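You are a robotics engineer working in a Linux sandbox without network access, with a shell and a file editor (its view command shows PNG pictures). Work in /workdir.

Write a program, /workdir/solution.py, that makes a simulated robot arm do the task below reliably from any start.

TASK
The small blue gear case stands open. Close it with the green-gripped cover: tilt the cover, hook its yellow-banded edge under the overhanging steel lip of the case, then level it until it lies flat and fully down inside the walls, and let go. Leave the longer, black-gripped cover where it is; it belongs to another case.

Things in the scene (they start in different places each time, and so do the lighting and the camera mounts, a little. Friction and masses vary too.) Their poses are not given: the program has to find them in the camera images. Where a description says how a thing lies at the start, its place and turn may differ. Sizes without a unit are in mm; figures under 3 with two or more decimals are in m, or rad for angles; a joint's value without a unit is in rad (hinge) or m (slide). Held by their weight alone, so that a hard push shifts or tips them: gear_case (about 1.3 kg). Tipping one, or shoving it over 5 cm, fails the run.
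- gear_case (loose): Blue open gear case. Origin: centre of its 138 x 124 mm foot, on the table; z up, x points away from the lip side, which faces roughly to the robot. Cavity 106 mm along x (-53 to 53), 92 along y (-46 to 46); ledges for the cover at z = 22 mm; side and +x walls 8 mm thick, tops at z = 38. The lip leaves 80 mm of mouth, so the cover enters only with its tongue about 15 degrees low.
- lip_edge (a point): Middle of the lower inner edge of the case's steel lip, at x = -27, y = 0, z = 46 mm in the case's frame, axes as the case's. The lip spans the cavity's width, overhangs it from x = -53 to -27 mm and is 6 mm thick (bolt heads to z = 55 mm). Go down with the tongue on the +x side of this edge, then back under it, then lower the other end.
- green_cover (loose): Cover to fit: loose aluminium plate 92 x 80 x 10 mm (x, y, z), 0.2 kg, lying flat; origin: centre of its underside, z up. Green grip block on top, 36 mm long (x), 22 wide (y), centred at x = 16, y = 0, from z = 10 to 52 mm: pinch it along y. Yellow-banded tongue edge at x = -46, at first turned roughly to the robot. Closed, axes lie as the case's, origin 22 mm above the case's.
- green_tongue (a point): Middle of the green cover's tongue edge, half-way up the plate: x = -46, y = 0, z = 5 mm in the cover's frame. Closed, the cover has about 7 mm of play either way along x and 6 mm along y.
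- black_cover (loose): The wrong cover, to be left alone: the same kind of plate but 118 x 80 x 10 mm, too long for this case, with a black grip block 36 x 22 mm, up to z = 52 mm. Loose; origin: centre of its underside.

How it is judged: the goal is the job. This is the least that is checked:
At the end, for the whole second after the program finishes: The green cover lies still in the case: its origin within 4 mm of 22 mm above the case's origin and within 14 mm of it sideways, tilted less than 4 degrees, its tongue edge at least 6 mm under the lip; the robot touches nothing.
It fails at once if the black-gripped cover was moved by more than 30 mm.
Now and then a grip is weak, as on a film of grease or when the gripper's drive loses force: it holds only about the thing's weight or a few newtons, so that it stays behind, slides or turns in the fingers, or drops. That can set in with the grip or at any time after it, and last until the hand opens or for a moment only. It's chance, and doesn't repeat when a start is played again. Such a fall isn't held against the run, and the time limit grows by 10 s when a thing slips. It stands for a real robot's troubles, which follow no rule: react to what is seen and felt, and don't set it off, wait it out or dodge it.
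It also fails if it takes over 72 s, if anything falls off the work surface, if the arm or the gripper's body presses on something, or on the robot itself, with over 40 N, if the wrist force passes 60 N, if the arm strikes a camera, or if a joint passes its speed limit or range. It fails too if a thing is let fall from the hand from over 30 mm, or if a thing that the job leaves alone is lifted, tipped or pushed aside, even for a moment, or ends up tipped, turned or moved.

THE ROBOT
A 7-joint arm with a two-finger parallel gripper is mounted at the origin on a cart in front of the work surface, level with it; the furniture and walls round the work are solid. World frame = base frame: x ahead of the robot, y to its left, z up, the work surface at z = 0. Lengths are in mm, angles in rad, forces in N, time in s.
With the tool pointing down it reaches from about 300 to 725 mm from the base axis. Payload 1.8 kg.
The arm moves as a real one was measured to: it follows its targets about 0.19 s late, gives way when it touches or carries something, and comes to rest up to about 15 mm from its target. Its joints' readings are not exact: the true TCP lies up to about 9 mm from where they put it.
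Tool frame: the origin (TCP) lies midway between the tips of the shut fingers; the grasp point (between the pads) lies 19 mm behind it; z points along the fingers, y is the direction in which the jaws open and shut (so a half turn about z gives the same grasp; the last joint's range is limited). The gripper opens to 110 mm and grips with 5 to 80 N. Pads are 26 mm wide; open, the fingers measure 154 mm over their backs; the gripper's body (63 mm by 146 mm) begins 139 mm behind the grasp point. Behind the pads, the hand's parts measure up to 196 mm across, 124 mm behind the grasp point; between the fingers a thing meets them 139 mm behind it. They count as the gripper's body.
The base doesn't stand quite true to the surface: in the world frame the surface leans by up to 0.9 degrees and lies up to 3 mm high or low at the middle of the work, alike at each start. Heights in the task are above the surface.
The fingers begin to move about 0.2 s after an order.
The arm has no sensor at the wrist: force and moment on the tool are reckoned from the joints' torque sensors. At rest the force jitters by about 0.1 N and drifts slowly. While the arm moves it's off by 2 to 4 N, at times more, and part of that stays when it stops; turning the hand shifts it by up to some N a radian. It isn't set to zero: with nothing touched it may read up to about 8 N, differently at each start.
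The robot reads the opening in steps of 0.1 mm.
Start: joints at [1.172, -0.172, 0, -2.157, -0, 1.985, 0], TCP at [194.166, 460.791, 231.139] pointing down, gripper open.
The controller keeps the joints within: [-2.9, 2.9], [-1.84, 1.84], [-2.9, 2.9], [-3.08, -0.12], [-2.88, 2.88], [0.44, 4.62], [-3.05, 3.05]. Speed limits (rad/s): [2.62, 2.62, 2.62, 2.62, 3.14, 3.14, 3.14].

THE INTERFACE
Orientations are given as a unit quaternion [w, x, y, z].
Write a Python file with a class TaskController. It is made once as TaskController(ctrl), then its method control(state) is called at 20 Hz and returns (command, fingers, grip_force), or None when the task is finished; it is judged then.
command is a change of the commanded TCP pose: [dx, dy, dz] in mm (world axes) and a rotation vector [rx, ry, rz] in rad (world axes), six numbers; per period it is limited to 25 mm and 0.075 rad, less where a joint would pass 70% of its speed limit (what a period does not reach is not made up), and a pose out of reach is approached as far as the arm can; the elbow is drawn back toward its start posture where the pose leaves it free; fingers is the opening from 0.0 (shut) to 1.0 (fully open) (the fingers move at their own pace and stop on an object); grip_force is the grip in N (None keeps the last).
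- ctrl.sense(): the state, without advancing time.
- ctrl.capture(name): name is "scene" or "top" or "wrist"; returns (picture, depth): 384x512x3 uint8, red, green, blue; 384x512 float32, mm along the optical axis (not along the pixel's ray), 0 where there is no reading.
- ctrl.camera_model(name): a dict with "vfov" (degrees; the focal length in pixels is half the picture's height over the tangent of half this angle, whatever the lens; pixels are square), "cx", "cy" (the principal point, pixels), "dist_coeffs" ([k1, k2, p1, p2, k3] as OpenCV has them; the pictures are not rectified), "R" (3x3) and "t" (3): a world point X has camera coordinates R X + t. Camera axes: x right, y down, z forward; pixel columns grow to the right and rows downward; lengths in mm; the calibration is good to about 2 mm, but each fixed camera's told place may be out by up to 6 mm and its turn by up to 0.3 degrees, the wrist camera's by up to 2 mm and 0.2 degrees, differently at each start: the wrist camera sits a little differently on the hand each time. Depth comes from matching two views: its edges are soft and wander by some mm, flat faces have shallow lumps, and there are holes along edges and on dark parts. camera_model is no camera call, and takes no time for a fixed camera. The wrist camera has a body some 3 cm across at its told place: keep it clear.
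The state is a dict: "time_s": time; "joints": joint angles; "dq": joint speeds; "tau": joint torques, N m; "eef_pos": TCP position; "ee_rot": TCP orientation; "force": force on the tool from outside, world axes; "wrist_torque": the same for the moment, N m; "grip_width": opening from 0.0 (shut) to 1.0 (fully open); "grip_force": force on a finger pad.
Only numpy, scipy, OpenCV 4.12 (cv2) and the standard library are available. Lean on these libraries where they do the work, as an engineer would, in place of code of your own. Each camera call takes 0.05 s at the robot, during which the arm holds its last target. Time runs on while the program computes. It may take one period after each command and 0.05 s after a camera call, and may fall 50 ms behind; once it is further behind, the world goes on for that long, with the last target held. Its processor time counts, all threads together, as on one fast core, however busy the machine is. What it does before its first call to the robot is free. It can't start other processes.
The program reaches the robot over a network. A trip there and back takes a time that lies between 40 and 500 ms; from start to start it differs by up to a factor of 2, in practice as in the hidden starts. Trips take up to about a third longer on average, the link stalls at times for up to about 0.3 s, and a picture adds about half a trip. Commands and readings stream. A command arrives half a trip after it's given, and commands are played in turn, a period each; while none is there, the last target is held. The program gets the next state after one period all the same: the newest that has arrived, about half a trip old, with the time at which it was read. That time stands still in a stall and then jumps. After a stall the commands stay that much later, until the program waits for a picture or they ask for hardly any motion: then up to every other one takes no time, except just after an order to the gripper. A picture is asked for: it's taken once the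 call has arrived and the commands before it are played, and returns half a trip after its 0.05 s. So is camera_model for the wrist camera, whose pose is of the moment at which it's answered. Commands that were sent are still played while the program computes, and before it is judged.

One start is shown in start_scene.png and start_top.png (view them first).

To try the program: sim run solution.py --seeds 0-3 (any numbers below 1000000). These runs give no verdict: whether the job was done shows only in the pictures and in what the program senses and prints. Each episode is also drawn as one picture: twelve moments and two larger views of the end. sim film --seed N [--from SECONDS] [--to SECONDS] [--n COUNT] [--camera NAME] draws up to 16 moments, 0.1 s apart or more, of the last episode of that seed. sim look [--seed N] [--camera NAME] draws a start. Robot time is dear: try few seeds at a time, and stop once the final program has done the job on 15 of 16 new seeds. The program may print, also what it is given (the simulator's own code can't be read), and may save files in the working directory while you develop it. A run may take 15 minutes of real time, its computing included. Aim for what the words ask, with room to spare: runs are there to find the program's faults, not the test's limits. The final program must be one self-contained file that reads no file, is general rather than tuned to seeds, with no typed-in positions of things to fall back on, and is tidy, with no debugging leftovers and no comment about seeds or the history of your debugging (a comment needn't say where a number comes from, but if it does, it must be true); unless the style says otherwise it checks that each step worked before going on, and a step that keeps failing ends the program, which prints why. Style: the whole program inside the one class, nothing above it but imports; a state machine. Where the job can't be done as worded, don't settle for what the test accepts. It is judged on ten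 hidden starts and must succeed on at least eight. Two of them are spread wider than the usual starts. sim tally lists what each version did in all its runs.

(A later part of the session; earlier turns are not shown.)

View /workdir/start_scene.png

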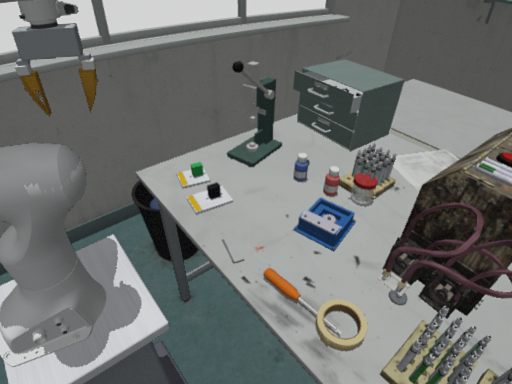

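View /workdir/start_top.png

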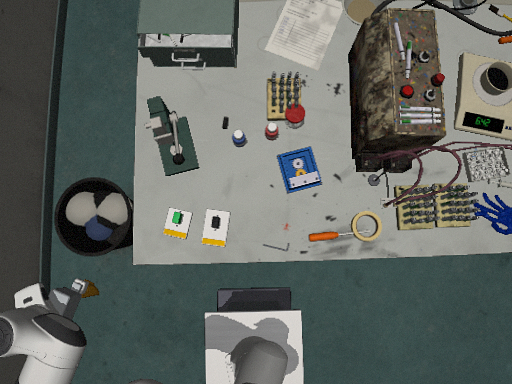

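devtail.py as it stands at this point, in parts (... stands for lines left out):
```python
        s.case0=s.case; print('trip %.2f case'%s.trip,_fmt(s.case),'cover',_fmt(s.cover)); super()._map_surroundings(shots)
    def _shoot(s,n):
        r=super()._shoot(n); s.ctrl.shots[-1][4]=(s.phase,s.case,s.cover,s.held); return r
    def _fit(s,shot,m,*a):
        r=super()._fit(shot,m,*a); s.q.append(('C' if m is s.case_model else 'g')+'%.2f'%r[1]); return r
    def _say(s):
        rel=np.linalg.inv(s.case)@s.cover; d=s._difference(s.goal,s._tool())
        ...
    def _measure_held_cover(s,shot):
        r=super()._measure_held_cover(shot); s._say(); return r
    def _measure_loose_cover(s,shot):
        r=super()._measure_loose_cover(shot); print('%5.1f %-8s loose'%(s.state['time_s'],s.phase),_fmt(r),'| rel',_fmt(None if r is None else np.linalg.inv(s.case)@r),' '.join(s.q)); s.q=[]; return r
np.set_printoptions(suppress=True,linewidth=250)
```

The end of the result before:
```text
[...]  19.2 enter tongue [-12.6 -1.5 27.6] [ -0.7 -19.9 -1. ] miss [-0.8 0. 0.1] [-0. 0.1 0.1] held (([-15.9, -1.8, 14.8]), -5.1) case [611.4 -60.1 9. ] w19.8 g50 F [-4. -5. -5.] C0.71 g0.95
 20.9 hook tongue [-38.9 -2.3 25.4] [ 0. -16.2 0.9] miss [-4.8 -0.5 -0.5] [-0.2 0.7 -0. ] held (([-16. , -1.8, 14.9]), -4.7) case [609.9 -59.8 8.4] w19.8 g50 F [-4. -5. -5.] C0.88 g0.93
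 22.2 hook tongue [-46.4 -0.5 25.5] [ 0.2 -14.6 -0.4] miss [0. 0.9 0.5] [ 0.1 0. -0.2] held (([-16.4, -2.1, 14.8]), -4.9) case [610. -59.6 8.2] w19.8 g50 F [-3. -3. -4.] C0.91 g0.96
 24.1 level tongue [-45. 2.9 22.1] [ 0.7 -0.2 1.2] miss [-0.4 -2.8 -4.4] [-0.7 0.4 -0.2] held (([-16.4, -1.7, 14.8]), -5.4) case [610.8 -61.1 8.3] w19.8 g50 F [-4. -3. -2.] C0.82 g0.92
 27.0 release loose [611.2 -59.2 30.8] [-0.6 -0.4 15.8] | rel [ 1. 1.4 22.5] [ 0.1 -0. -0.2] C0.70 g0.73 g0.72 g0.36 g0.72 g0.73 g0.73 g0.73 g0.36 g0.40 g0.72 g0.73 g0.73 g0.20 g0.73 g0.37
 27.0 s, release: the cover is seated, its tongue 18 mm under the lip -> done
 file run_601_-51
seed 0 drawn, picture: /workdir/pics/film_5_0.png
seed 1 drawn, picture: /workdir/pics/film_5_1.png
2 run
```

View /workdir/pics/film_5_1.png

```bash
cd /workdir; cat > rep.py <<'E'
import sys
from off import *
def load(name):
    log,shots,models,he=pickle.load(open('data/%s.pkl'%name,'rb'))
    f=Fake(); c=TC(f); c.hand_eye=he
    for n,m in models.items(): c.lenses[n]=c._make_lens(m)
    return f,c,log,shots
if __name__=='__main__':
  f,c,log,shots=load(sys.argv[1]); o=[]
  fit=c._fit; q=[]
  def spy(s,m,*a):
    r=fit(s,m,*a); q.append(('C' if m is c.case_model else 'g')+'%.2f'%r[1]); return r
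  c._fit=spy
  idx=[int(a) for a in sys.argv[2:]] or range(len(shots)-6,len(shots))
  for i in idx:
    n,im,dp,st,(ph,c.case,c.cover,c.held)=shots[i]; f.load(None,im,dp,st); s=c._shoot(n)
    c._measure_case(s,ph=='carry')
    if c.held is not None: c._measure_held_cover(s)
    else: c.cover=c._measure_loose_cover(s)
    print(i,ph,fmt(c.case),fmt(None if c.cover is None else np.linalg.inv(c.case)@c.cover),q); q.clear()
    o.append(overlay(c,s,im,[(c.case_model,c.case),(c.cover_model,c.cover)]))
  while len(o)%3: o.append(o[0]*0)
  cv2.imwrite('pics/a.png',np.vstack([np.hstack(o[i:i+3]) for i in range(0,len(o),3)]))
E
python3 rep.py run_601_-51 5 7 8 10 11 12
```

View /workdir/pics/a.png

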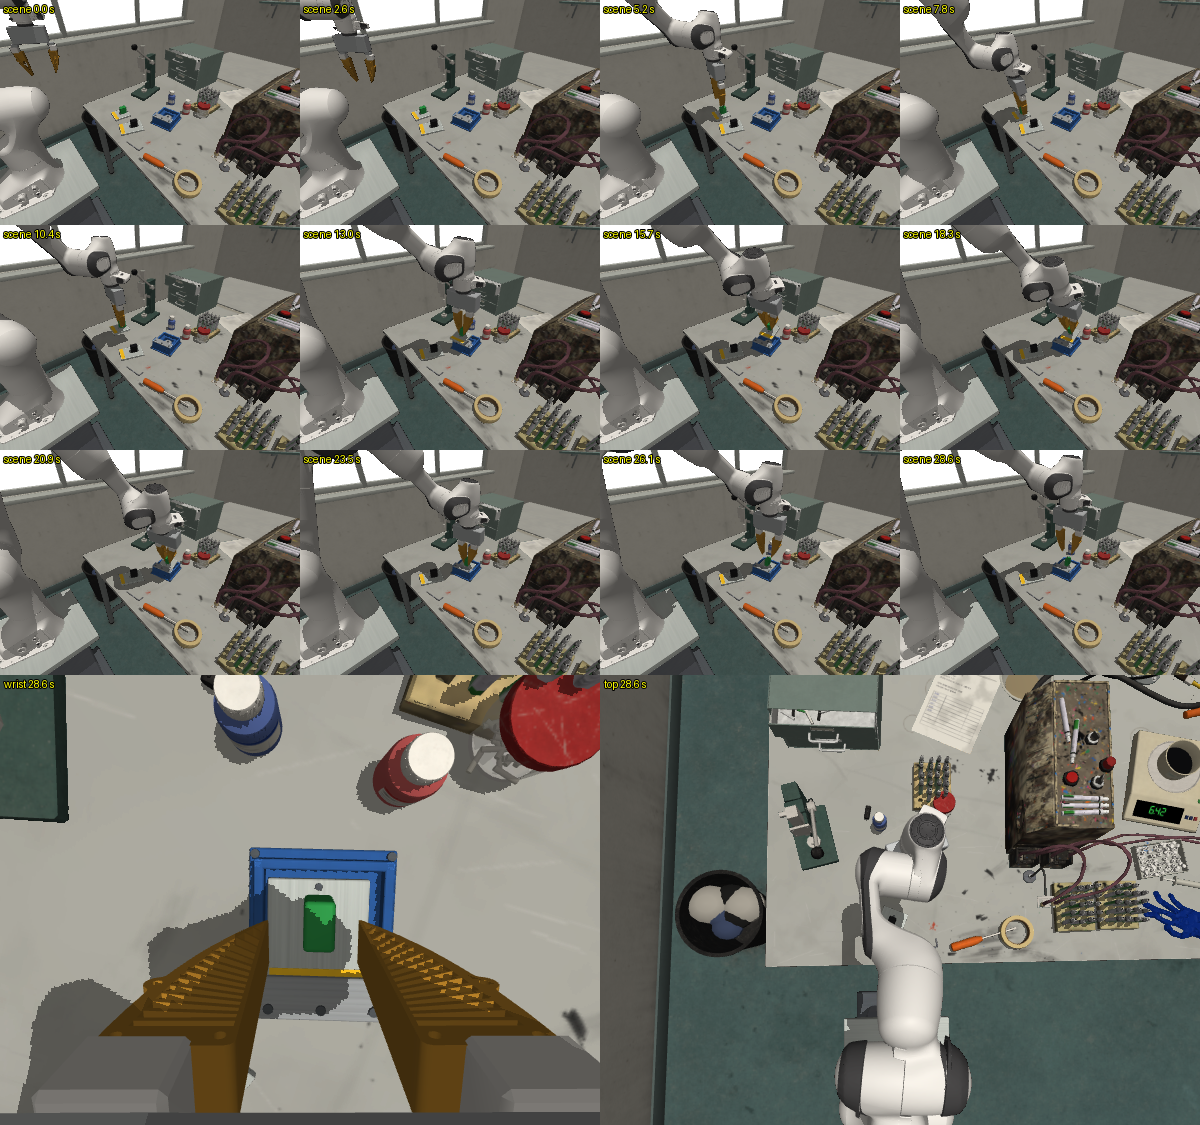

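```text
5 carry [610.5 -61.8   8.7] [-0.7 -0.3 15.7] [-40.3  12.9  78.3] [ 0.6  0.2 -0.1] ['C0.88', 'g0.97']
7 enter [610.5 -61.8   8.7] [-0.7 -0.3 15.7] [33.1  1.  80.2] [  0.5 -20.1  -0.6] ['C0.00', 'g0.98']
8 enter [611.4 -60.1   9. ] [-0.3 -0.4 17.1] [30.6 -2.3 43.3] [ -0.7 -19.9  -1. ] ['C0.71', 'g0.95']
10 hook [610.  -59.6   8.2] [-0.4 -0.5 16.2] [-1.9 -0.8 37. ] [  0.2 -14.6  -0.4] ['C0.91', 'g0.96']
11 level [610.8 -61.1   8.3] [-0.7 -0.4 15.9] [ 1.   3.9 22.3] [ 0.7 -0.2  1.2] ['C0.82', 'g0.92']
12 release [610.8 -61.1   8.3] [-0.7 -0.4 15.9] [ 1.   1.4 22.5] [ 0.1 -0.  -0.2] ['C0.70', 'g0.73', 'g0.72', 'g0.36', 'g0.72', 'g0.73', 'g0.73', 'g0.73', 'g0.36', 'g0.40', 'g0.72', 'g0.73', 'g0.73', 'g0.20', 'g0.73', 'g0.37']
```

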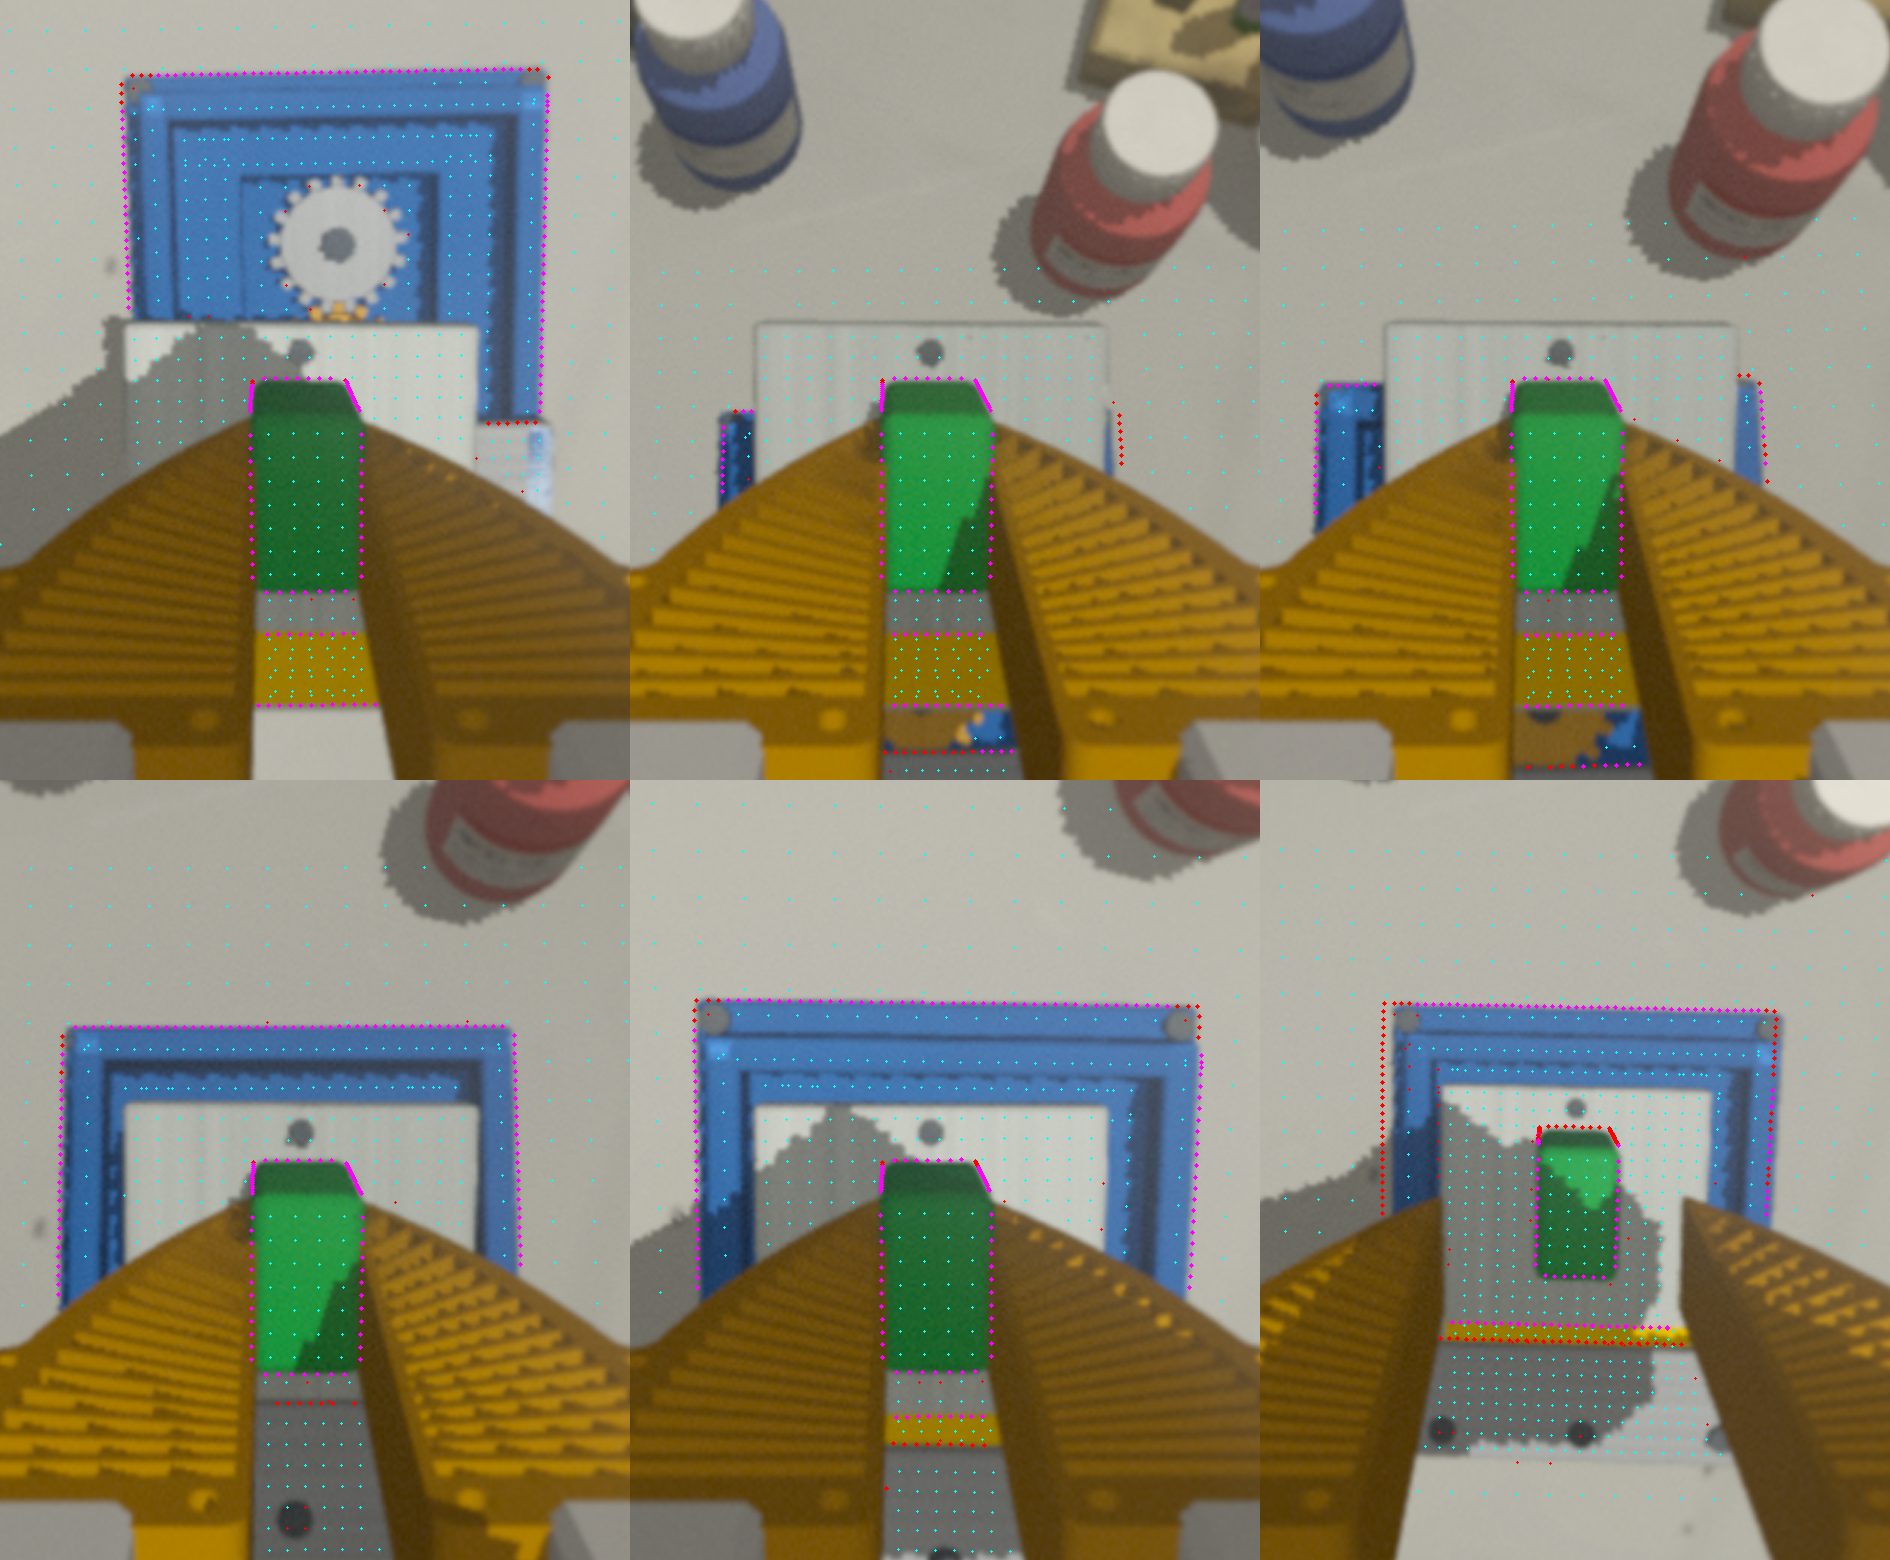

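```bash
cd /workdir; python3 - <<'E'
s=open('solution.py').read()
def rep(a,b):
    global s
    assert s.count(a)==1,a
    s=s.replace(a,b)
def between(a,b,new):
    global s
    i=s.index(a); j=s.index(b,i); s=s[:i]+new+s[j:]
rep('''        survey > approach > grasp > lift > carry > enter > hook > level > release > done
''','''        survey > approach > inspect > grasp > lift > carry > enter > hook > level
               > release > inspect > done
''')
rep("MAX_VISITS = 5 ","MAX_VISITS = 6 ")
rep("OVER_MOUTH = (-11.0, 64.0,","OVER_MOUTH = (-11.0, 50.0,")
rep("HOOKED = (-45.5, 25.5, np.radians(15))","HOOKED = (-46.0, 25.5, np.radians(13))")
rep("TONGUE_X, REAR_X, LIP_X, LIP_Z, LEDGE_Z, WALL_Z = -46.0, 46.0, -27.0, 46.0, 22.0, 38.0","TONGUE_X, REAR_X, LIP_X, LIP_Z, LEDGE_Z = -46.0, 46.0, -27.0, 46.0, 22.0")
rep("self.CASE_BOXES, self.LIP_X - 0.5)","self.CASE_BOXES, self.LIP_X + 0.5)")
rep('''        self.obstacles = self.free_table = None
''','''        self.slipped = False            # whether it had moved there at the last look
        self.obstacles = self.free_table = None
''')
rep('''            self._switch(self._report("the cover has left''','''            self.cover = self._tool() @ self.held
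            self._switch(self._report("the cover has left''')
between("    def _state_survey(self):","    # ------------------------------------------------------------------ the cover's way",'''    def _state_survey(self):
        """Find the case, the cover and the obstacles with the fixed cameras."""
        shots = [self._shoot("top"), self._shoot("scene")]
        asked = self.state["time_s"]
        self.lenses["wrist"] = self._make_lens(self.ctrl.camera_model("wrist"))
        self.state = self.ctrl.sense()
        self.trip = float(np.clip(self.state["time_s"] - asked, 0.1, 0.5))
        self.hand_eye = np.linalg.inv(self._tool()) @ self.lenses["wrist"].pose

        for shot in shots:
            self.case = self._spot_case(shot) if self.case is None else self.case
            self.cover = self._spot_cover(shot) if self.cover is None else self.cover
        if self.case is None or self.cover is None:
            yield
            return self._report("the case or the green cover is not in sight", "survey")
        self._map_surroundings(shots)
        return "approach"

    def _state_approach(self):
        """Bring the open hand above the cover."""
        self.opening = self.VIEW_OPENING
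        if not (yield from self._travel(self._raised(self._plan_grasp(), self.VIEW_HEIGHT, self.cover))):
            return self._report("bumped into something", "search")
        return "inspect"

    def _state_inspect(self):
        """Measure how the cover lies; the job is done if it is seated in the case."""
        yield from self._rest()
        shot = self._shoot("wrist")
        self._measure_case(shot)
        if not self._measure_loose_cover(shot):
            return self._report("the cover is not recognised here", "search")
        if self._seated():
            under = self.LIP_X - self._in_case(self.TONGUE_X, 0)[0]
            return self._report(f"the cover is seated, its tongue {under:.0f} mm under the lip", "done")
        if self._tilt(self.cover) > np.radians(50):
            return self._report("the cover has fallen over", "failed")
        if abs(self._turn_from_radial(self.cover)) > 2.6:
            return self._report("the cover is turned beyond the wrist's range", "failed")
        return "grasp"

    def _state_grasp(self):
        """Lower the fingers round the green block and pinch it."""
        grasp = self._plan_grasp()
        self.opening = self.GRASP_OPENING
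        arrived = ((yield from self._move(self._raised(grasp, 52.0, self.cover), 1.5 * self.FINE_SPEED))
                   and (yield from self._move(grasp, self.FINE_SPEED)))
        if not arrived or (yield from self._settle(2.5)) > 7.0:
            return self._report("the fingers did not get round the block", "search")
        yield from self._set_fingers(0.0)
        if not self.BLOCK_WIDTHS[0] < self._width() < self.BLOCK_WIDTHS[1]:
            return self._report(f"the fingers stopped at {self._width():.0f} mm", "search")
        self.held = np.linalg.inv(self._tool()) @ self.cover
        if not self._look():
            return self._report("the cover is not seen in the hand", "search")
        return "hook" if self._tongue_inside() else "lift"

    def _state_lift(self):
        """Raise the cover and check that it came along as gripped."""
        rise = max(self.case[2, 3] + self.CARRY_HEIGHT - self.cover[2, 3], 35.0)
        if not (yield from self._move(self._raised(self.goal, rise), 1.7 * self.FINE_SPEED)):
            return self._report("the cover is caught on something", "set_down")
        yield from self._rest()
        if not self._look() or self.slipped:
            return self._report("the cover has slipped", "set_down")
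        return "carry"

    def _state_carry(self):
        """Take the cover over the case, to where the camera sees both."""
        if not (yield from self._travel(self._hand_for(self.OVER_CASE, self.held))):
            return self._report("bumped into something", "set_down")
        yield from self._rest()
        shot = self._shoot("wrist")
        if not self._measure_held_cover(shot):
            return self._report("the cover is not seen in the hand", "set_down")
        if not self._measure_case(shot):
            case = self._spot_case(self._shoot("scene"))
            self.case = self.case if case is None else case
            return self._report("the case is not recognised here", "carry")
        return "enter"

    def _state_enter(self):
        """Tilt the cover and lower its tongue into the mouth, clear of the lip."""
        if not (yield from self._place(self.OVER_MOUTH, (5.0, 2.0, 5.0), bow=(0.0, 0.0, 18.0))):
            return self._setback("the cover is not lined up over the mouth")
        if not (yield from self._place(self.IN_MOUTH, (7.0, 4.0, 4.0))):
            return self._setback("the tongue did not go into the mouth")
        return "hook"

    def _state_hook(self):
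        """Slide the tongue under the lip."""
        if not (yield from self._place(self.HOOKED, (2.5, 3.0, 4.5))):
            return self._setback("the tongue did not go under the lip")
        return "level"

    def _state_level(self):
        """Lower the rear end until the cover lies on the ledges."""
        yield from self._move(self._hand_for(self.PRESSED_HOME, self.held), 0.6 * self.FINE_SPEED)
        yield from self._rest()
        if not self._look():
            return self._report("the cover is not seen in the hand", "set_down")
        corners = [self._in_case(x, y) for x, y in product((self.TONGUE_X, self.REAR_X), (-40, 40))]
        if max(corner[2] for corner in corners) > self.LEDGE_Z + 7.0:
            return self._report("the cover is not down inside the walls", "hook")
        return "release"

    def _state_release(self):
        """Let go and draw back."""
        yield from self._let_go()
        self.opening = self.VIEW_OPENING
        yield from self._move(self._raised(self.goal, self.VIEW_HEIGHT), 1.7 * self.FINE_SPEED)
        return "inspect"

    def _setback(self, message):
        """The next state after a miss at the case: a new grip if this one is in doubt."""
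        if self.slipped:
            return self._report("the cover has slipped", "set_down")
        return self._report(message, "set_down" if self.visits["back_out"] % 2 else "back_out")

    def _state_back_out(self):
        """Leave the case the way the cover came in, for a fresh try."""
        self.trim = np.zeros(6)
        if self._tongue_inside():
            yield from self._move(self._hand_for(self.IN_MOUTH, self.held), self.FINE_SPEED)
        yield from self._move(self._raised(self._hand_for(self.OVER_MOUTH, self.held), 30.0), self.FINE_SPEED)
        return "carry"

    def _state_set_down(self):
        """Lower a badly held cover until it is supported, so that it can be gripped anew."""
        self.trim = np.zeros(6)
        pads = np.array([0.0, 0.0, -self.PAD_OFFSET, 1.0])
        support = self.case[2, 3] + (self.LEDGE_Z if self._near_case(self.goal, 60.0) else 0.0)
        drop = (self.goal @ pads)[2] - support - (np.linalg.inv(self.held) @ pads)[2] + 3.0
        lowest = self._raised(self.goal, -drop)
        for _ in range(6):
            arrived = yield from self._move(lowest, 0.8 * self.FINE_SPEED, guard=6.0)
            if not arrived:     # a real support keeps the hand from following a little further
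                self.goal = self._raised(self.goal, -12.0)
            yield from self._rest()
            if arrived or self._tool()[2, 3] - self.goal[2, 3] > 7.0:
                self.cover = self._tool() @ self.held
                return "search"
        return self._report("found no support for the cover", "failed")

    def _state_search(self):
        """Open the hand, draw back and find the cover again."""
        yield from self._let_go()
        height = self.case[2, 3] + (130.0 if self._near_case(self.goal, 130.0) else 100.0)
        clear = self._raised(self.goal, max(height - self.goal[2, 3], 0.0))
        yield from self._move(clear, 2.0 * self.FINE_SPEED, guard=2.0 * self.BUMP_FORCE)
        self.opening = self.VIEW_OPENING
        yield from self._rest()
        for camera in ("wrist", "scene", "top"):
            cover = self._spot_cover(self._shoot(camera))
            if cover is not None:
                self.cover = cover
                return "approach"
        yield from self._travel(self.home)
        return self._report("the cover is not in sight", "search")

''')
between("    def _tongue_inside(self):","    def _plan_grasp(self):",'''    def _near_case(self, pose, distance):
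        return np.linalg.norm(pose[:2, 3] - self.case[:2, 3]) < distance

    def _tongue_inside(self):
        """Whether the tongue is down in the cavity, and either at the lip or lined up for it."""
        (x, y, z), rear = self._in_case(self.TONGUE_X, 0), self._in_case(self.REAR_X, 0)
        inside = -58 < x < 5 and abs(y) < 20 and self.LEDGE_Z - 10 < z < self.LIP_Z - 6
        return inside and (x < self.LIP_X + 7 or max(abs(y), abs(rear[1])) < 7)

    def _seated(self):
        cover = np.linalg.inv(self.case) @ self.cover
        return (abs(cover[2, 3] - self.LEDGE_Z) < 2.5 and np.linalg.norm(cover[:2, 3]) < 11.0
                and self._tilt(cover) < np.radians(2.5)
                and self._in_case(self.TONGUE_X, 0)[0] < self.LIP_X - 9.0)

    def _place(self, stage, tolerance, bow=STRAIGHT):
        """Bring the cover to a stage, correcting by sight. True once it is seen there."""
        x, z, tilt = stage
        for _ in range(4):
            if not (yield from self._move(self._hand_for(stage, self.held), self.FINE_SPEED, bow)):
                return False
            yield from self._rest()
            miss = self._difference(self.goal, self._tool())
            if not self._look():
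                return False
            tongue, rear = self._in_case(self.TONGUE_X, 0), self._in_case(self.REAR_X, 0)
            seen_tilt = np.arctan2(rear[2] - tongue[2], rear[0] - tongue[0])
            if (np.all(np.abs(tongue - (x, 0, z)) < tolerance) and abs(rear[1]) < tolerance[1] + 1.0
                    and abs(seen_tilt - tilt) < np.radians(4)):
                return True
            if self.slipped:
                return False
            self._correct(miss)
            bow = self.STRAIGHT
        return False

''')
rep('''    SAFE_GAP = 35.0
''','''    SAFE_GAP = 35.0
    STRAIGHT = (0.0, 0.0, 0.0)
''')
rep("def _move(self, goal, speed, bow=(0.0, 0.0, 0.0), guard","def _move(self, goal, speed, bow=STRAIGHT, guard")
rep('''                if guard == self.BUMP_FORCE:
                    self.goal = self._tool()
''','''                self.goal = self._tool()
''')
between("    def _set_fingers(self, opening):","    def _let_go(self):",'''    def _set_fingers(self, opening):
        """Order an opening and wait until the fingers have moved and stopped again."""
        self.opening = opening
        first = width = self._width()
        deadline = self.state["time_s"] + 2.5
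        while self.state["time_s"] < deadline:
            yield
            if abs(self._width() - width) > 0.3 and abs(self._width() - first) > 3.0:
                width, deadline = self._width(), self.state["time_s"] + 0.25

''')
rep('''            offset = centre - yellow[:, :2]
''','''            if self.cover is not None and np.linalg.norm(centre - self.cover[:2, 3]) > 300:
                continue
            offset = centre - yellow[:, :2]
''')
between("    def _measure_case(self, shot, rough=False):","    def _best_cover_fit(",'''    def _measure_case(self, shot):
        """Update the case's pose. True if it was well in view; a glimpse only adjusts it."""
        if not self._near_case(self._tool(), 150.0):
            return False
        pose, quality = self._fit(shot, self.case_model, self.case, 22.0, least_outline=50)
        in_view = quality > 0.7
        if not in_view:
            pose, quality = self._fit(shot, self.case_model, self.case, 6.0, least_outline=10, trust=1.0)
        if quality > 0.7:
            self.case = pose
        return in_view

    def _measure_held_cover(self, shot):
        """Update the cover's pose in the hand, allowing that it has slid or turned there."""
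        tool = self._tool()
        expected = tool @ self.held
        guesses = [self._turned(self._raised(expected, -slide), self.GRASP_POINT, (0, turn, 0))
                   for slide, turn in product((0, 15, 30), (0, -15, 15, -30))]
        cover = self._best_cover_fit(shot, guesses)
        self.slipped = cover is None
        if cover is None:
            return False
        change = self._difference(cover, expected)
        self.slipped = np.linalg.norm(change[:3]) > 4.0 or np.linalg.norm(change[3:]) > np.radians(5)
        self.cover, self.held = cover, np.linalg.inv(tool) @ cover
        return True

    def _measure_loose_cover(self, shot):
        """Update the pose of the cover where it lies in view, flat or not."""
        rough = self._spot_cover(shot)
        if rough is None:
            return False
        tilts = ((0, 0), (0, -18), (0, 18), (20, 0), (-20, 0))
        cover = self._best_cover_fit(shot, [self._turned(rough, self.BLOCK_TOP, (*tilt, yaw))
                                            for yaw, tilt in product((0, 35, -35), tilts)])
        if cover is not None:
            self.cover = cover
        return cover is not None

''')
rep('''            found.append((band.sum(), self._pose(turn, (*centre, top - 52)) @ self._pose(None, (-16, 0, 0))))''',
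'''            found.append((band.sum(), self._pose(turn, (*centre, top) - turn.apply(self.BLOCK_TOP))))''')
rep('''    TONGUE_X, REAR_X''','''    BLOCK_TOP = (16.0, 0.0, 52.0)
    TONGUE_X, REAR_X''')
rep("self._fit(shot, self.cover_model, guess, 14.0)","self._fit(shot, self.cover_model, guess, 14.0, least_outline=25)")
rep("np.arange(low[axis] + 3.0, high[axis] - 2.0, 2.5)","np.arange(low[axis] + 3.0, high[axis] - 2.0, 7.0 if axis == 2 else 2.5)")
rep("span = int(np.ceil(reach * shot.focal / view[2, 3]))","span = int(np.ceil(reach * shot.focal / np.linalg.norm(view[:3, 3])))")
between("    def _fit(self, shot","    # ------------------------------------------------------------------ small",'''    def _fit(self, shot, model, pose, reach, least_outline, trust=0.0):
        """Refine a pose by depth and outlines, searching ever nearer; also gives a quality, 0 to 1.

        With trust, the given pose is kept in whatever the picture leaves open.
        """
        view = np.linalg.inv(shot.pose) @ pose
        damping = np.diag([0.2, 0.2, 0.2, 300.0, 300.0, 300.0])
        prior = trust * np.diag([0.5, 0.5, 0.5, 4e4, 4e4, 4e4])
        moved = np.zeros(6)
        for gate in np.geomspace(reach, 3.0, 8):
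            face_points, face_normals, face_gaps = self._face_gaps(shot, model, view, gate)
            edge_points, edge_normals, edge_gaps = self._outline_gaps(shot, model, view, gate)
            if len(face_gaps) < 25 or len(edge_gaps) < least_outline:
                return pose, 0.0
            normals, gaps = np.vstack([face_normals, edge_normals]), np.r_[face_gaps, edge_gaps]
            rows = np.hstack([normals, np.cross(np.vstack([face_points, edge_points]), normals)])
            weights = np.maximum(1.0 - (gaps / gate) ** 2, 0.0) ** 2
            weights[:len(face_gaps)] *= 0.4
            step = np.linalg.solve(rows.T * weights @ rows + damping + prior,
                                   rows.T * weights @ gaps - prior @ moved)
            view = view @ self._pose(Rotation.from_rotvec(step[3:]), step[:3])
            moved += step

        on_face, on_edge = np.abs(face_gaps) < 2.5, np.abs(edge_gaps) < 1.8
        sideways = np.abs(edge_normals[on_edge, 1]) > 0.7
        if not trust and min(sideways.sum(), (~sideways).sum()) < 8:    # not fixed along and across
            return pose, 0.0
        quality = min(on_face.mean(), on_edge.mean())
        if model is self.cover_model:                                   # the block's top always shows
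            top = self.BLOCK_TOP[2]
            quality = min(quality, 0.2 + np.sum(on_face & (face_points[:, 2] == top))
                          / np.sum(model.tops[:, 2] == top))
        return shot.pose @ view, quality

''')
rep('''    @staticmethod
    def _tilt(pose):''','''    @classmethod
    def _turned(cls, pose, pivot, degrees):
        """The pose turned about its own x, y and z axes, through a point given in its frame."""
        turn = Rotation.from_euler("xyz", degrees, degrees=True)
        return pose @ cls._pose(turn, pivot - turn.apply(pivot))

    @staticmethod
    def _tilt(pose):''')
open('solution.py','w').write(s)

s=open('devtail.py').read()
rep("def _fit(s,shot,m,*a):\n        r=super()._fit(shot,m,*a)","def _fit(s,shot,m,*a,**k):\n        r=super()._fit(shot,m,*a,**k)")
rep("_fmt(r),'| rel',_fmt(None if r is None else np.linalg.inv(s.case)@r)","r,_fmt(s.cover),'| rel',_fmt(np.linalg.inv(s.case)@s.cover)")
open('devtail.py','w').write(s)
s=open('rep.py').read()
rep("def spy(s,m,*a):\n    r=fit(s,m,*a)","def spy(s,m,*a,**k):\n    r=fit(s,m,*a,**k)")
rep("c._measure_case(s,ph=='carry')","c._measure_case(s)")
rep("c.cover=c._measure_loose_cover(s)","c._measure_loose_cover(s)")
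open('rep.py','w').write(s)
E
python3 rep.py run_601_-51 5 6 7 8 9 10 11 12;python3 rep.py run_525_-48 5 6 7 8 9 10 11; bash dev.sh 7,9,14,23
```

```text
5 carry [610.5 -61.7   8.8] [-0.7 -0.3 15.6] [-40.1  12.8  78.4] [ 0.7  0.3 -0. ] ['C0.93', 'g0.97']
6 enter [608.4 -60.3   8.7] [-0.6 -0.4 15.7] [31.7  1.4 79.6] [  0.7 -19.4  -0.8] ['C0.00', 'C0.77', 'g0.96']
7 enter [610.5 -61.8   8.7] [-0.7 -0.3 15.7] [33.3  0.9 80.1] [  0.5 -20.2  -0.6] ['C0.00', 'C0.62', 'g0.97']
8 enter [610.  -59.6   8.9] [-0.4 -0.4 15.8] [32.  -2.7 43.3] [ -0.8 -20.    0.4] ['C0.00', 'C0.88', 'g0.96']
9 hook [609.9 -59.8   8.4] [-0.4 -0.3 16.1] [ 5.4 -1.6 38.4] [  0.2 -16.1   1. ] ['C0.96', 'g0.94']
10 hook [610.  -59.6   8.3] [-0.4 -0.4 16.2] [-1.9 -0.9 37.2] [  0.1 -14.4  -0.1] ['C0.98', 'g0.95']
11 level [610.8 -61.1   8.3] [-0.7 -0.4 15.9] [ 1.1  3.9 22.3] [ 0.7 -0.2  1.4] ['C0.90', 'g0.94']
12 release [610.7 -63.5   8.8] [-0.8 -0.2 15.7] [ 1.7  3.6 22.1] [ 0.1 -0.1  0.1] ['C0.88', 'g0.87']
5 carry [527.2 -53.4   7.2] [ -0.3  -0.7 -16.1] [-33.4   2.3  86.9] [-0.7  0.   0.3] ['C0.93', 'g0.97']
6 enter [527.4 -49.4   7.2] [ -0.   -0.7 -16. ] [36.7 -2.5 81.2] [ -0.1 -20.8   0.2] ['C0.00', 'C0.83', 'g0.98']
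7 enter [527.2 -49.1   7.2] [  0.1  -0.6 -16. ] [35.2 -0.5 80.8] [ -0.6 -20.5   0.6] ['C0.00', 'C0.59', 'g0.98']
8 enter [526.8 -47.2   6.8] [  0.3  -0.5 -15.9] [31.  -2.1 44.4] [ -0.5 -20.3   0.4] ['C0.00', 'C0.80', 'g0.98']
9 hook [526.8 -47.9   7.1] [  0.2  -0.6 -15.8] [ 0.8 -1.4 39.1] [ -0.2 -14.9   0.2] ['C0.93', 'g0.00', 'g0.83']
10 level [526.7 -51.4   7. ] [ -0.2  -0.5 -15.9] [ 2.5  2.1 22.2] [0.2 0.1 0.6] ['C0.94', 'g0.96']
11 release [526.9 -53.9   7. ] [ -0.3  -0.6 -16.2] [ 2.9  2.  22. ] [-0.4 -0.1  0.1] ['C0.93', 'g0.95']
seed 7: ran (28.25 s, 0.37 s of it while the program computed)
 peaks (forces smoothed over 0.04 s; joint_speed as a share of its limit): {'wrist_N': 3.2, 'joint_speed': 0.19}
 printed:
 trip 0.19 case [ 435.5 -165.6 0.1] [ 0. 0. -9.1] cover [454. 257.9 -2.7] [0. 0. 7.]
 4.7 inspect loose True [460.7 257.8 9.2] [-0.2 -0.7 7.2] | rel [-42. 422.1 9.2] [-0.2 -0.7 16.2] g0.98
 8.7 grasp tongue [-87.6 409.8 8.8] [-0.1 -0.6 16.9] miss [-0.3 -1.2 -1.6] [-0.4 -0.1 -0.1] held (([-12.6, -0.3, 17.4]), -0.0) case [ 435.5 -165.6 0.1] w19.8 g50 F [ 1. -6. 2.] g0.98
 10.6 lift tongue [-87.4 414. 81.4] [ 0.7 -0.6 17.2] miss [-1.1 -5.2 -3.6] [-1. -0.2 -0.1] held (([-12.7, -0.4, 17.5]), -0.0) case [ 435.5 -165.6 0.1] w19.8 g50 F [ 1. -4. -3.] g0.97
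 14.9 carry tongue [-80.7 -0.6 89.1] [-1.2 -0.5 -1. ] miss [-0.9 1.4 -3.6] [1.2 0.2 0.8] held (([-12.6, -0.5, 17.5]), 0.1) case [ 435.5 -165.6 0.1] w19.8 g50 F [-0. -7. -3.] g0.98
 17.6 enter tongue [-11. -1.5 49.9] [ -0.4 -19.8 -1. ] miss [-0.6 -2. 0. ] [ 0. -0.1 0.8] held (([-12.7, -0.6, 17.4]), 0.0) case [ 437.1 -167.6 6.8] w19.8 g50 F [-0. -6. -1.] C0.93 C0.00 C0.80 g0.98
 19.1 enter tongue [-12.4 2.4 28.4] [ 0. -20. 0.4] miss [-0.2 -3.7 -0.2] [ 0. -0.1 -0. ] held (([-12.5, -0.6, 17.4]), 0.1) case [ 437.3 -166.8 6.8] w19.8 g50 F [-1. -6. -2.] C0.00 C0.79 g0.98
 20.7 hook tongue [-41. 5.5 26.9] [ 0.4 -13.5 -0.3] miss [-5.4 -2.9 -1.7] [-0.2 0.8 0. ] held (([-13.1, -0.5, 17.3]), -0.3) case [ 436.6 -168.3 6.6] w19.8 g50 F [ 1. -5. -1.] C0.91 g0.96
 22.0 hook tongue [-46.7 1.2 25.3] [ -0. -12.7 -0.2] miss [ 0.3 -0.9 0.7] [ 0. -0.1 0.3] held (([-13.2, -0.6, 17.1]), -0.6) case [ 436.6 -168.4 6.5] w19.8 g50 F [ 1. -5. -1.] C0.93 g0.94
 23.9 level tongue [-45.4 3.4 22. ] [ 0.2 -0.1 -0.2] miss [-0.9 -1.6 -3.9] [0. 0.1 0.1] held (([-13.2, -0.6, 17.3]), -0.7) case [ 436.5 -170. 6.2] w19.8 g50 F [-1. -4. -1.] C0.94 g0.98
 26.8 inspect loose True [ 437.2 -169.5 28.5] [-0.8 -0.2 -9.7] | rel [ 1.1 3.3 22.2] [ 0. 0. -0.6] C0.93 g0.96
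 26.8 s, inspect: the cover is seated, its tongue 18 mm under the lip -> done
 file run_435_-165
seed 9: ran (30.04 s, 0.84 s of it while the program computed)
 peaks (forces smoothed over 0.04 s; joint_speed as a share of its limit): {'wrist_N': 3.72, 'joint_speed': 0.25}
 printed:
 trip 0.25 case [691.6 -47. 4. ] [0. 0. 9.6] cover [510.2 64.5 3.7] [ 0. 0. 24.]
 5.3 inspect loose True [511.1 61.2 8. ] [-0.8 -0.5 29.9] | rel [-160. 136.6 4. ] [-0.8 -0.5 20.4] g0.91
 8.7 grasp tongue [-202.9 121.6 3.7] [-0.6 -0.5 20.5] miss [ 2.1 -0.6 0.8] [-0.3 -0.3 0.3] held (([-11.9, 0.8, 14.2]), -4.9) case [691.6 -47. 4. ] w19.8 g50 F [-4. -3. 1.] g0.74 g0.74 g0.74 g0.74 g0.00 g0.74 g0.74 g0.74 g0.00 g0.00 g0.00 g0.00
 10.9 lift tongue [-198.8 122.2 81.9] [-0.4 -0.8 20.9] miss [-1.7 -2. -2. ] [-0.4 0.1 -0.1] held (([-11.9, 0.5, 14.3]), -4.9) case [691.6 -47. 4. ] w19.8 g50 F [-3. -2. -5.] g0.76 g0.76 g0.76 g0.76 g0.76 g0.76 g0.76 g0.76 g0.00 g0.00 g0.00 g0.76
 14.3 carry tongue [-80.1 1.7 83.3] [ 0.4 -0.4 0.8] miss [-1.4 -2.8 2.3] [-0.6 0.2 -0.7] held (([-11.9, 0.7, 14.4]), -4.8) case [691.6 -47. 4. ] w19.8 g50 F [-3. -4. -6.] g0.75 g0.75 g0.75 g0.75 g0.00 g0.75 g0.75 g0.74 g0.00 g0.00 g0.00 g0.75
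 17.2 enter tongue [-13.8 -2.1 47.3] [ -0.2 -19.3 -0.2] miss [ 2.1 -0.2 2.3] [ 0.1 -0.6 0.1] held (([-12.1, 0.7, 14.3]), -4.8) case [691.6 -51.2 9.3] w19.8 g50 F [-4. -4. -5.] C0.87 C0.00 C0.82 g0.98
 18.6 enter tongue [-9.4 -0.5 51.7] [ -0.4 -20. 0.1] miss [-0.8 0.1 -1.1] [ 0.1 -0.1 0.1] held (([-12.1, 0.9, 14.4]), -4.8) case [690.7 -51.2 8.7] w19.8 g50 F [-4. -3. -4.] C0.00 C0.82 g0.96
 20.3 enter tongue [-12.8 -0.5 29.3] [ 0.2 -20. -0.1] miss [ 0.1 0.1 -1.9] [0.1 0. 0. ] held (([-12.1, 0.7, 14.4]), -4.7) case [691.4 -50.4 9.2] w19.8 g50 F [-4. -2. -5.] C0.00 C0.91 g0.96
 22.1 hook tongue [-41.4 2.5 27. ] [ 0.7 -14.4 0.2] miss [-3.4 -2.6 -2.3] [-0.7 0.7 -0.4] held (([-12.1, 0.8, 14.8]), -4.3) case [691.3 -51.2 8.6] w19.8 g50 F [-3. -2. -5.] C0.97 g0.92
 23.5 hook tongue [-47. 2.1 27. ] [ 0.7 -12.7 -0.4] miss [ 0.6 -1.2 -1.1] [-0.3 0.2 -0.6] held (([-12.6, 0.4, 14.5]), -4.8) case [691.4 -51.4 8.5] w19.8 g50 F [-4. -3. -4.] C0.96 g0.95
 25.4 level tongue [-45.5 3.9 22.3] [ 0.4 -0.1 0.5] miss [ 0.4 -2.5 -4. ] [-0.6 0.2 -0. ] held (([-12.2, 0.8, 14.4]), -5.2) case [691.8 -53.5 8.3] w19.8 g50 F [-5. -3. -2.] C0.88 g0.71 g0.71 g0.71 g0.71 g0.00 g0.71 g0.71 g0.71 g0.00 g0.00 g0.00 g0.00
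 28.5 inspect loose True [691.6 -50.7 30.4] [-0.6 -0.4 9.6] | rel [ 0.6 4.9 22.2] [ 0.3 0.2 -0. ] C0.88 g0.84
 28.5 s, inspect: the cover is seated, its tongue 18 mm under the lip -> done
 file run_691_-46
seed 14: ran (38.65 s, 1.45 s of it while the program computed)
 peaks (forces smoothed over 0.04 s; joint_speed as a share of its limit): {'wrist_N': 3.12, 'joint_speed': 0.17}
 printed:
 trip 0.20 case [ 451.6 -232.3 2.2] [ 0. 0. 11.2] cover [454.5 93.6 3.6] [ 0. 0. 18.]
 4.7 inspect loose True [461.4 83.9 7.5] [-0.7 -0.6 17.8] | rel [ 71. 308.3 5.4] [-0.7 -0.6 6.6] g0.91
 7.9 grasp tongue [ 24.7 303. 4.6] [-0.3 -0.6 7.1] miss [ 1.3 -0. 0.5] [-0.1 -0.1 0.2] held (([-10.5, 0.1, 15.8]), 0.1) case [ 451.6 -232.3 2.2] w19.8 g50 F [1. 1. 1.] g0.98
 9.8 lift tongue [ 28. 304.2 82.3] [-0. -0.7 7.2] miss [-1.7 -1.8 -2.4] [-0.3 0.1 -0.1] held (([-10.4, -0.1, 15.8]), -0.1) case [ 451.6 -232.3 2.2] w19.8 g50 F [ 1. 1. -3.] g0.97
 12.9 carry tongue [-85.3 -3.1 87.3] [-1.5 0.4 0.1] miss [ 2.5 3. -0.9] [ 1.2 -0.5 0. ] held (([-10.5, 0.2, 15.9]), 0.2) case [ 451.6 -232.3 2.2] w19.8 g50 F [ 1. 3. -2.] g0.96
 15.6 enter tongue [-11.6 0.1 49.6] [ 0.2 -19.7 -0.3] miss [ 0.6 -1.9 1.4] [-0. -0.3 -0. ] held (([-10.5, -0. , 15.9]), 0.2) case [ 455.5 -244.9 4.9] w19.8 g50 F [ 2. 1. -2.] C0.93 C0.00 C0.77 g0.97
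 17.0 enter tongue [-13.5 2.6 26.5] [ 0.3 -19.7 0. ] miss [ 1.5 -2.6 1.9] [-0.1 -0.4 0.1] held (([-10.4, -0.2, 15.8]), 0.2) case [ 455.8 -244.4 4.9] w19.8 g50 F [ 2. 2. -2.] C0.00 C0.80 g0.96
 18.7 hook tongue [-44.6 2.8 25.3] [ -0.5 -12.6 0.1] miss [-1.3 -3.4 0.3] [-0.3 0.4 -0.2] held (([-11.1, 0.4, 15.5]), -0.7) case [ 455.9 -244.7 5.1] w19.8 g50 F [ 3. 1. -3.] C0.93 g0.85
 20.4 level tongue [-41.6 2.4 22.5] [ 0.9 -0.9 0.2] miss [-3.9 -2.3 -5.9] [-0.6 0.9 -0.3] held (([-11. , 0. , 15.8]), -0.6) case [ 456.4 -245.5 5.3] w19.8 g50 F [-0. 1. -0.] C0.89 g0.96
 23.1 inspect loose False [ 460. -241.7 28.5] [ 0.2 -0.9 13.1] | rel [ 5.8 5.1 23.1] [ 0.8 -1.1 0.5] C0.87 g0.00 g0.00 g0.16 g0.00 g0.00 g0.00 g0.00 g0.22 g0.00 g0.00 g0.00 g0.00 g0.15 g0.00 g0.00
 23.1 s, inspect: the cover is not recognised here -> search
 26.3 inspect loose False [ 459.5 -244.5 28.1] [ 0. 0. 13.1] | rel [ 4.7 2.6 22.6] [ 0.8 -0.1 0.5] C0.89 g0.00 g0.00 g0.22 g0.00 g0.00 g0.00 g0.00 g0.22 g0.00 g0.00 g0.00 g0.00 g0.16 g0.00 g0.00
 26.3 s, inspect: the cover is not recognised here -> search
 29.3 inspect loose False [ 459.7 -244.7 28. ] [ 0. 0. 13.1] | rel [ 4.8 2.2 22.7] [ 0.8 -0.1 0.6] C0.89 g0.00 g0.00 g0.22 g0.00 g0.00 g0.00 g0.00 g0.22 g0.00 g0.00 g0.00 g0.00 g0.16 g0.00 g0.00
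 29.3 s, inspect: the cover is not recognised here -> search
 32.2 inspect loose False [ 459.4 -244.8 28. ] [ 0. 0. 13.1] | rel [ 4.5 2.2 22.7] [ 0.8 -0.1 0.6] C0.88 g0.00 g0.00 g0.16 g0.00 g0.00 g0.00 g0.00 g0.22 g0.00 g0.00 g0.00 g0.00 g0.16 g0.00 g0.34
 32.2 s, inspect: the cover is not recognised here -> search
 35.2 inspect loose False [ 459.6 -244.7 28. ] [ 0. 0. 13.1] | rel [ 4.7 2.3 22.6] [ 0.8 -0.1 0.6] C0.89 g0.00 g0.00 g0.22 g0.00 g0.00 g0.00 g0.00 g0.22 g0.00 g0.00 g0.00 g0.00 g0.16 g0.00 g0.00
 35.2 s, inspect: the cover is not recognised here -> search
 37.1 s, approach: step 'inspect' was tried 6 times -> failed
 file run_451_-232
seed 23: ran (39.73 s, 0.59 s of it while the program computed)
 peaks (forces smoothed over 0.04 s; joint_speed as a share of its limit): {'wrist_N': 4.1, 'joint_speed': 0.69}
 printed:
 trip 0.28 case [564.9 -42.1 9.7] [ 0. 0. -14.] cover [503.9 137.7 10.6] [ 0. 0. -24.7]
 6.5 inspect loose True [509.4 145.9 10. ] [ 0.4 -0.6 -22.8] | rel [-99.2 169. 0.3] [ 0.4 -0.6 -8.8] g0.99
 11.6 grasp tongue [-147.7 175. -0.8] [ 0.2 -0.4 -8.2] miss [-0.2 0.7 -0.9] [ 0.1 0.1 -0. ] held (([-28.4, 0.4, 8.2]), -25.3) case [564.9 -42.1 9.7] w19.8 g50 F [-8. -3. 2.] g0.96
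 14.1 lift tongue [-146.3 175.8 80.1] [-0.4 -0.6 -8.4] miss [-1.6 0. -1.8] [ 0.2 0.5 -0.2] held (([-28.5, 0.7, 8.3]), -25.4) case [564.9 -42.1 9.7] w19.8 g50 F [-7. -5. -2.] g0.91
 16.9 carry tongue [-81.3 3. 86.8] [ 0.6 -0.1 0. ] miss [-1.3 -2.2 -0.9] [0. 0.2 0.5] held (([-28.5, 0.3, 8.3]), -25.5) case [564.9 -42.1 9.7] w19.8 g50 F [-6. -4. -2.] g0.96
 20.2 enter tongue [-18.5 -0.4 55.3] [ -0.4 -18.1 -0.4] miss [ 6.1 -1. -3.3] [-0.4 -1.9 0.3] held (([-28.5, 0.7, 8.3]), -25.5) case [568.9 -37.1 9.3] w19.8 g50 F [-7. -4. -0.] C0.91 C0.00 C0.00 g0.95
 21.7 enter tongue [-16.2 5.1 51.9] [ 0.6 -19.2 0.4] miss [ 3.3 -6. -0.9] [-0.6 -0.8 -0.5] held (([-28.5, 0.5, 8.2]), -25.3) case [568.9 -37.1 9.3] w19.8 g50 F [-6. -3. 1.] C0.00 C0.00 g0.95
 23.2 enter tongue [-10. 0.6 50.6] [ 0.4 -20.2 0. ] miss [-0.9 -0.2 -0.8] [ 0. 0.2 -0. ] held (([-28.5, 0.2, 8.2]), -25.3) case [568.9 -37.1 9.3] w19.8 g50 F [-8. -2. -1.] C0.00 C0.00 g0.96
 25.3 enter tongue [-9.4 -0.5 29. ] [ -0.5 -20.6 -0.2] miss [-2. 0.9 -1.5] [0.2 0.4 0.3] held (([-28.4, 0.5, 8.1]), -25.1) case [568.9 -37.1 9.3] w19.8 g50 F [-7. -4. 0.] C0.00 C0.00 g0.96
 27.2 hook tongue [-32. 1.8 29.4] [ 0. -14.3 0.3] miss [-9.2 1. -2.2] [0.2 0.8 0.2] held (([-28.5, 0.5, 8.3]), -25.2) case [564.4 -37. 6.1] w19.8 g50 F [-7. -3. 0.] C0.00 C0.86 g0.95
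 28.7 hook tongue [-49.1 -0.1 25.1] [ -0.7 -12.9 0.1] miss [ 2.6 -1. 0.5] [ 0.2 0. -0. ] held (([-29.2, 0.8, 7.8]), -25.5) case [563.9 -36.8 6. ] w19.8 g50 F [-6. -4. -1.] C0.97 g0.00 g0.00 g0.00 g0.00 g0.00 g0.00 g0.97
 30.3 hook tongue [-49. 0. 25.1] [ -0.7 -12.9 0.1] miss [ 2.4 2.5 -0.6] [ 0.3 -0.1 0.3] held (([-29.2, 0.8, 7.8]), -25.5) case [563.8 -37. 6. ] w19.8 g50 F [-7. -3. -1.] C0.96 g0.00 g0.00 g0.00 g0.00 g0.00 g0.00 g0.00 g0.00 g0.00 g0.00 g0.00 g0.00
 30.3 s, hook: the cover has slipped -> set_down
 38.2 inspect loose True [570.7 -44.5 30.9] [ -0.7 -0.6 -14.2] | rel [ 1.2 0.6 22.1] [-0. -0. -0.9] C0.93 g0.96
 38.2 s, inspect: the cover is seated, its tongue 18 mm under the lip -> done
 file run_564_-42
seed 7 drawn, picture: /workdir/pics/film_9_7.png
seed 9 drawn, picture: /workdir/pics/film_9_9.png
seed 14 drawn, picture: /workdir/pics/film_9_14.png
seed 23 drawn, picture: /workdir/pics/film_9_23.png
4 run
```

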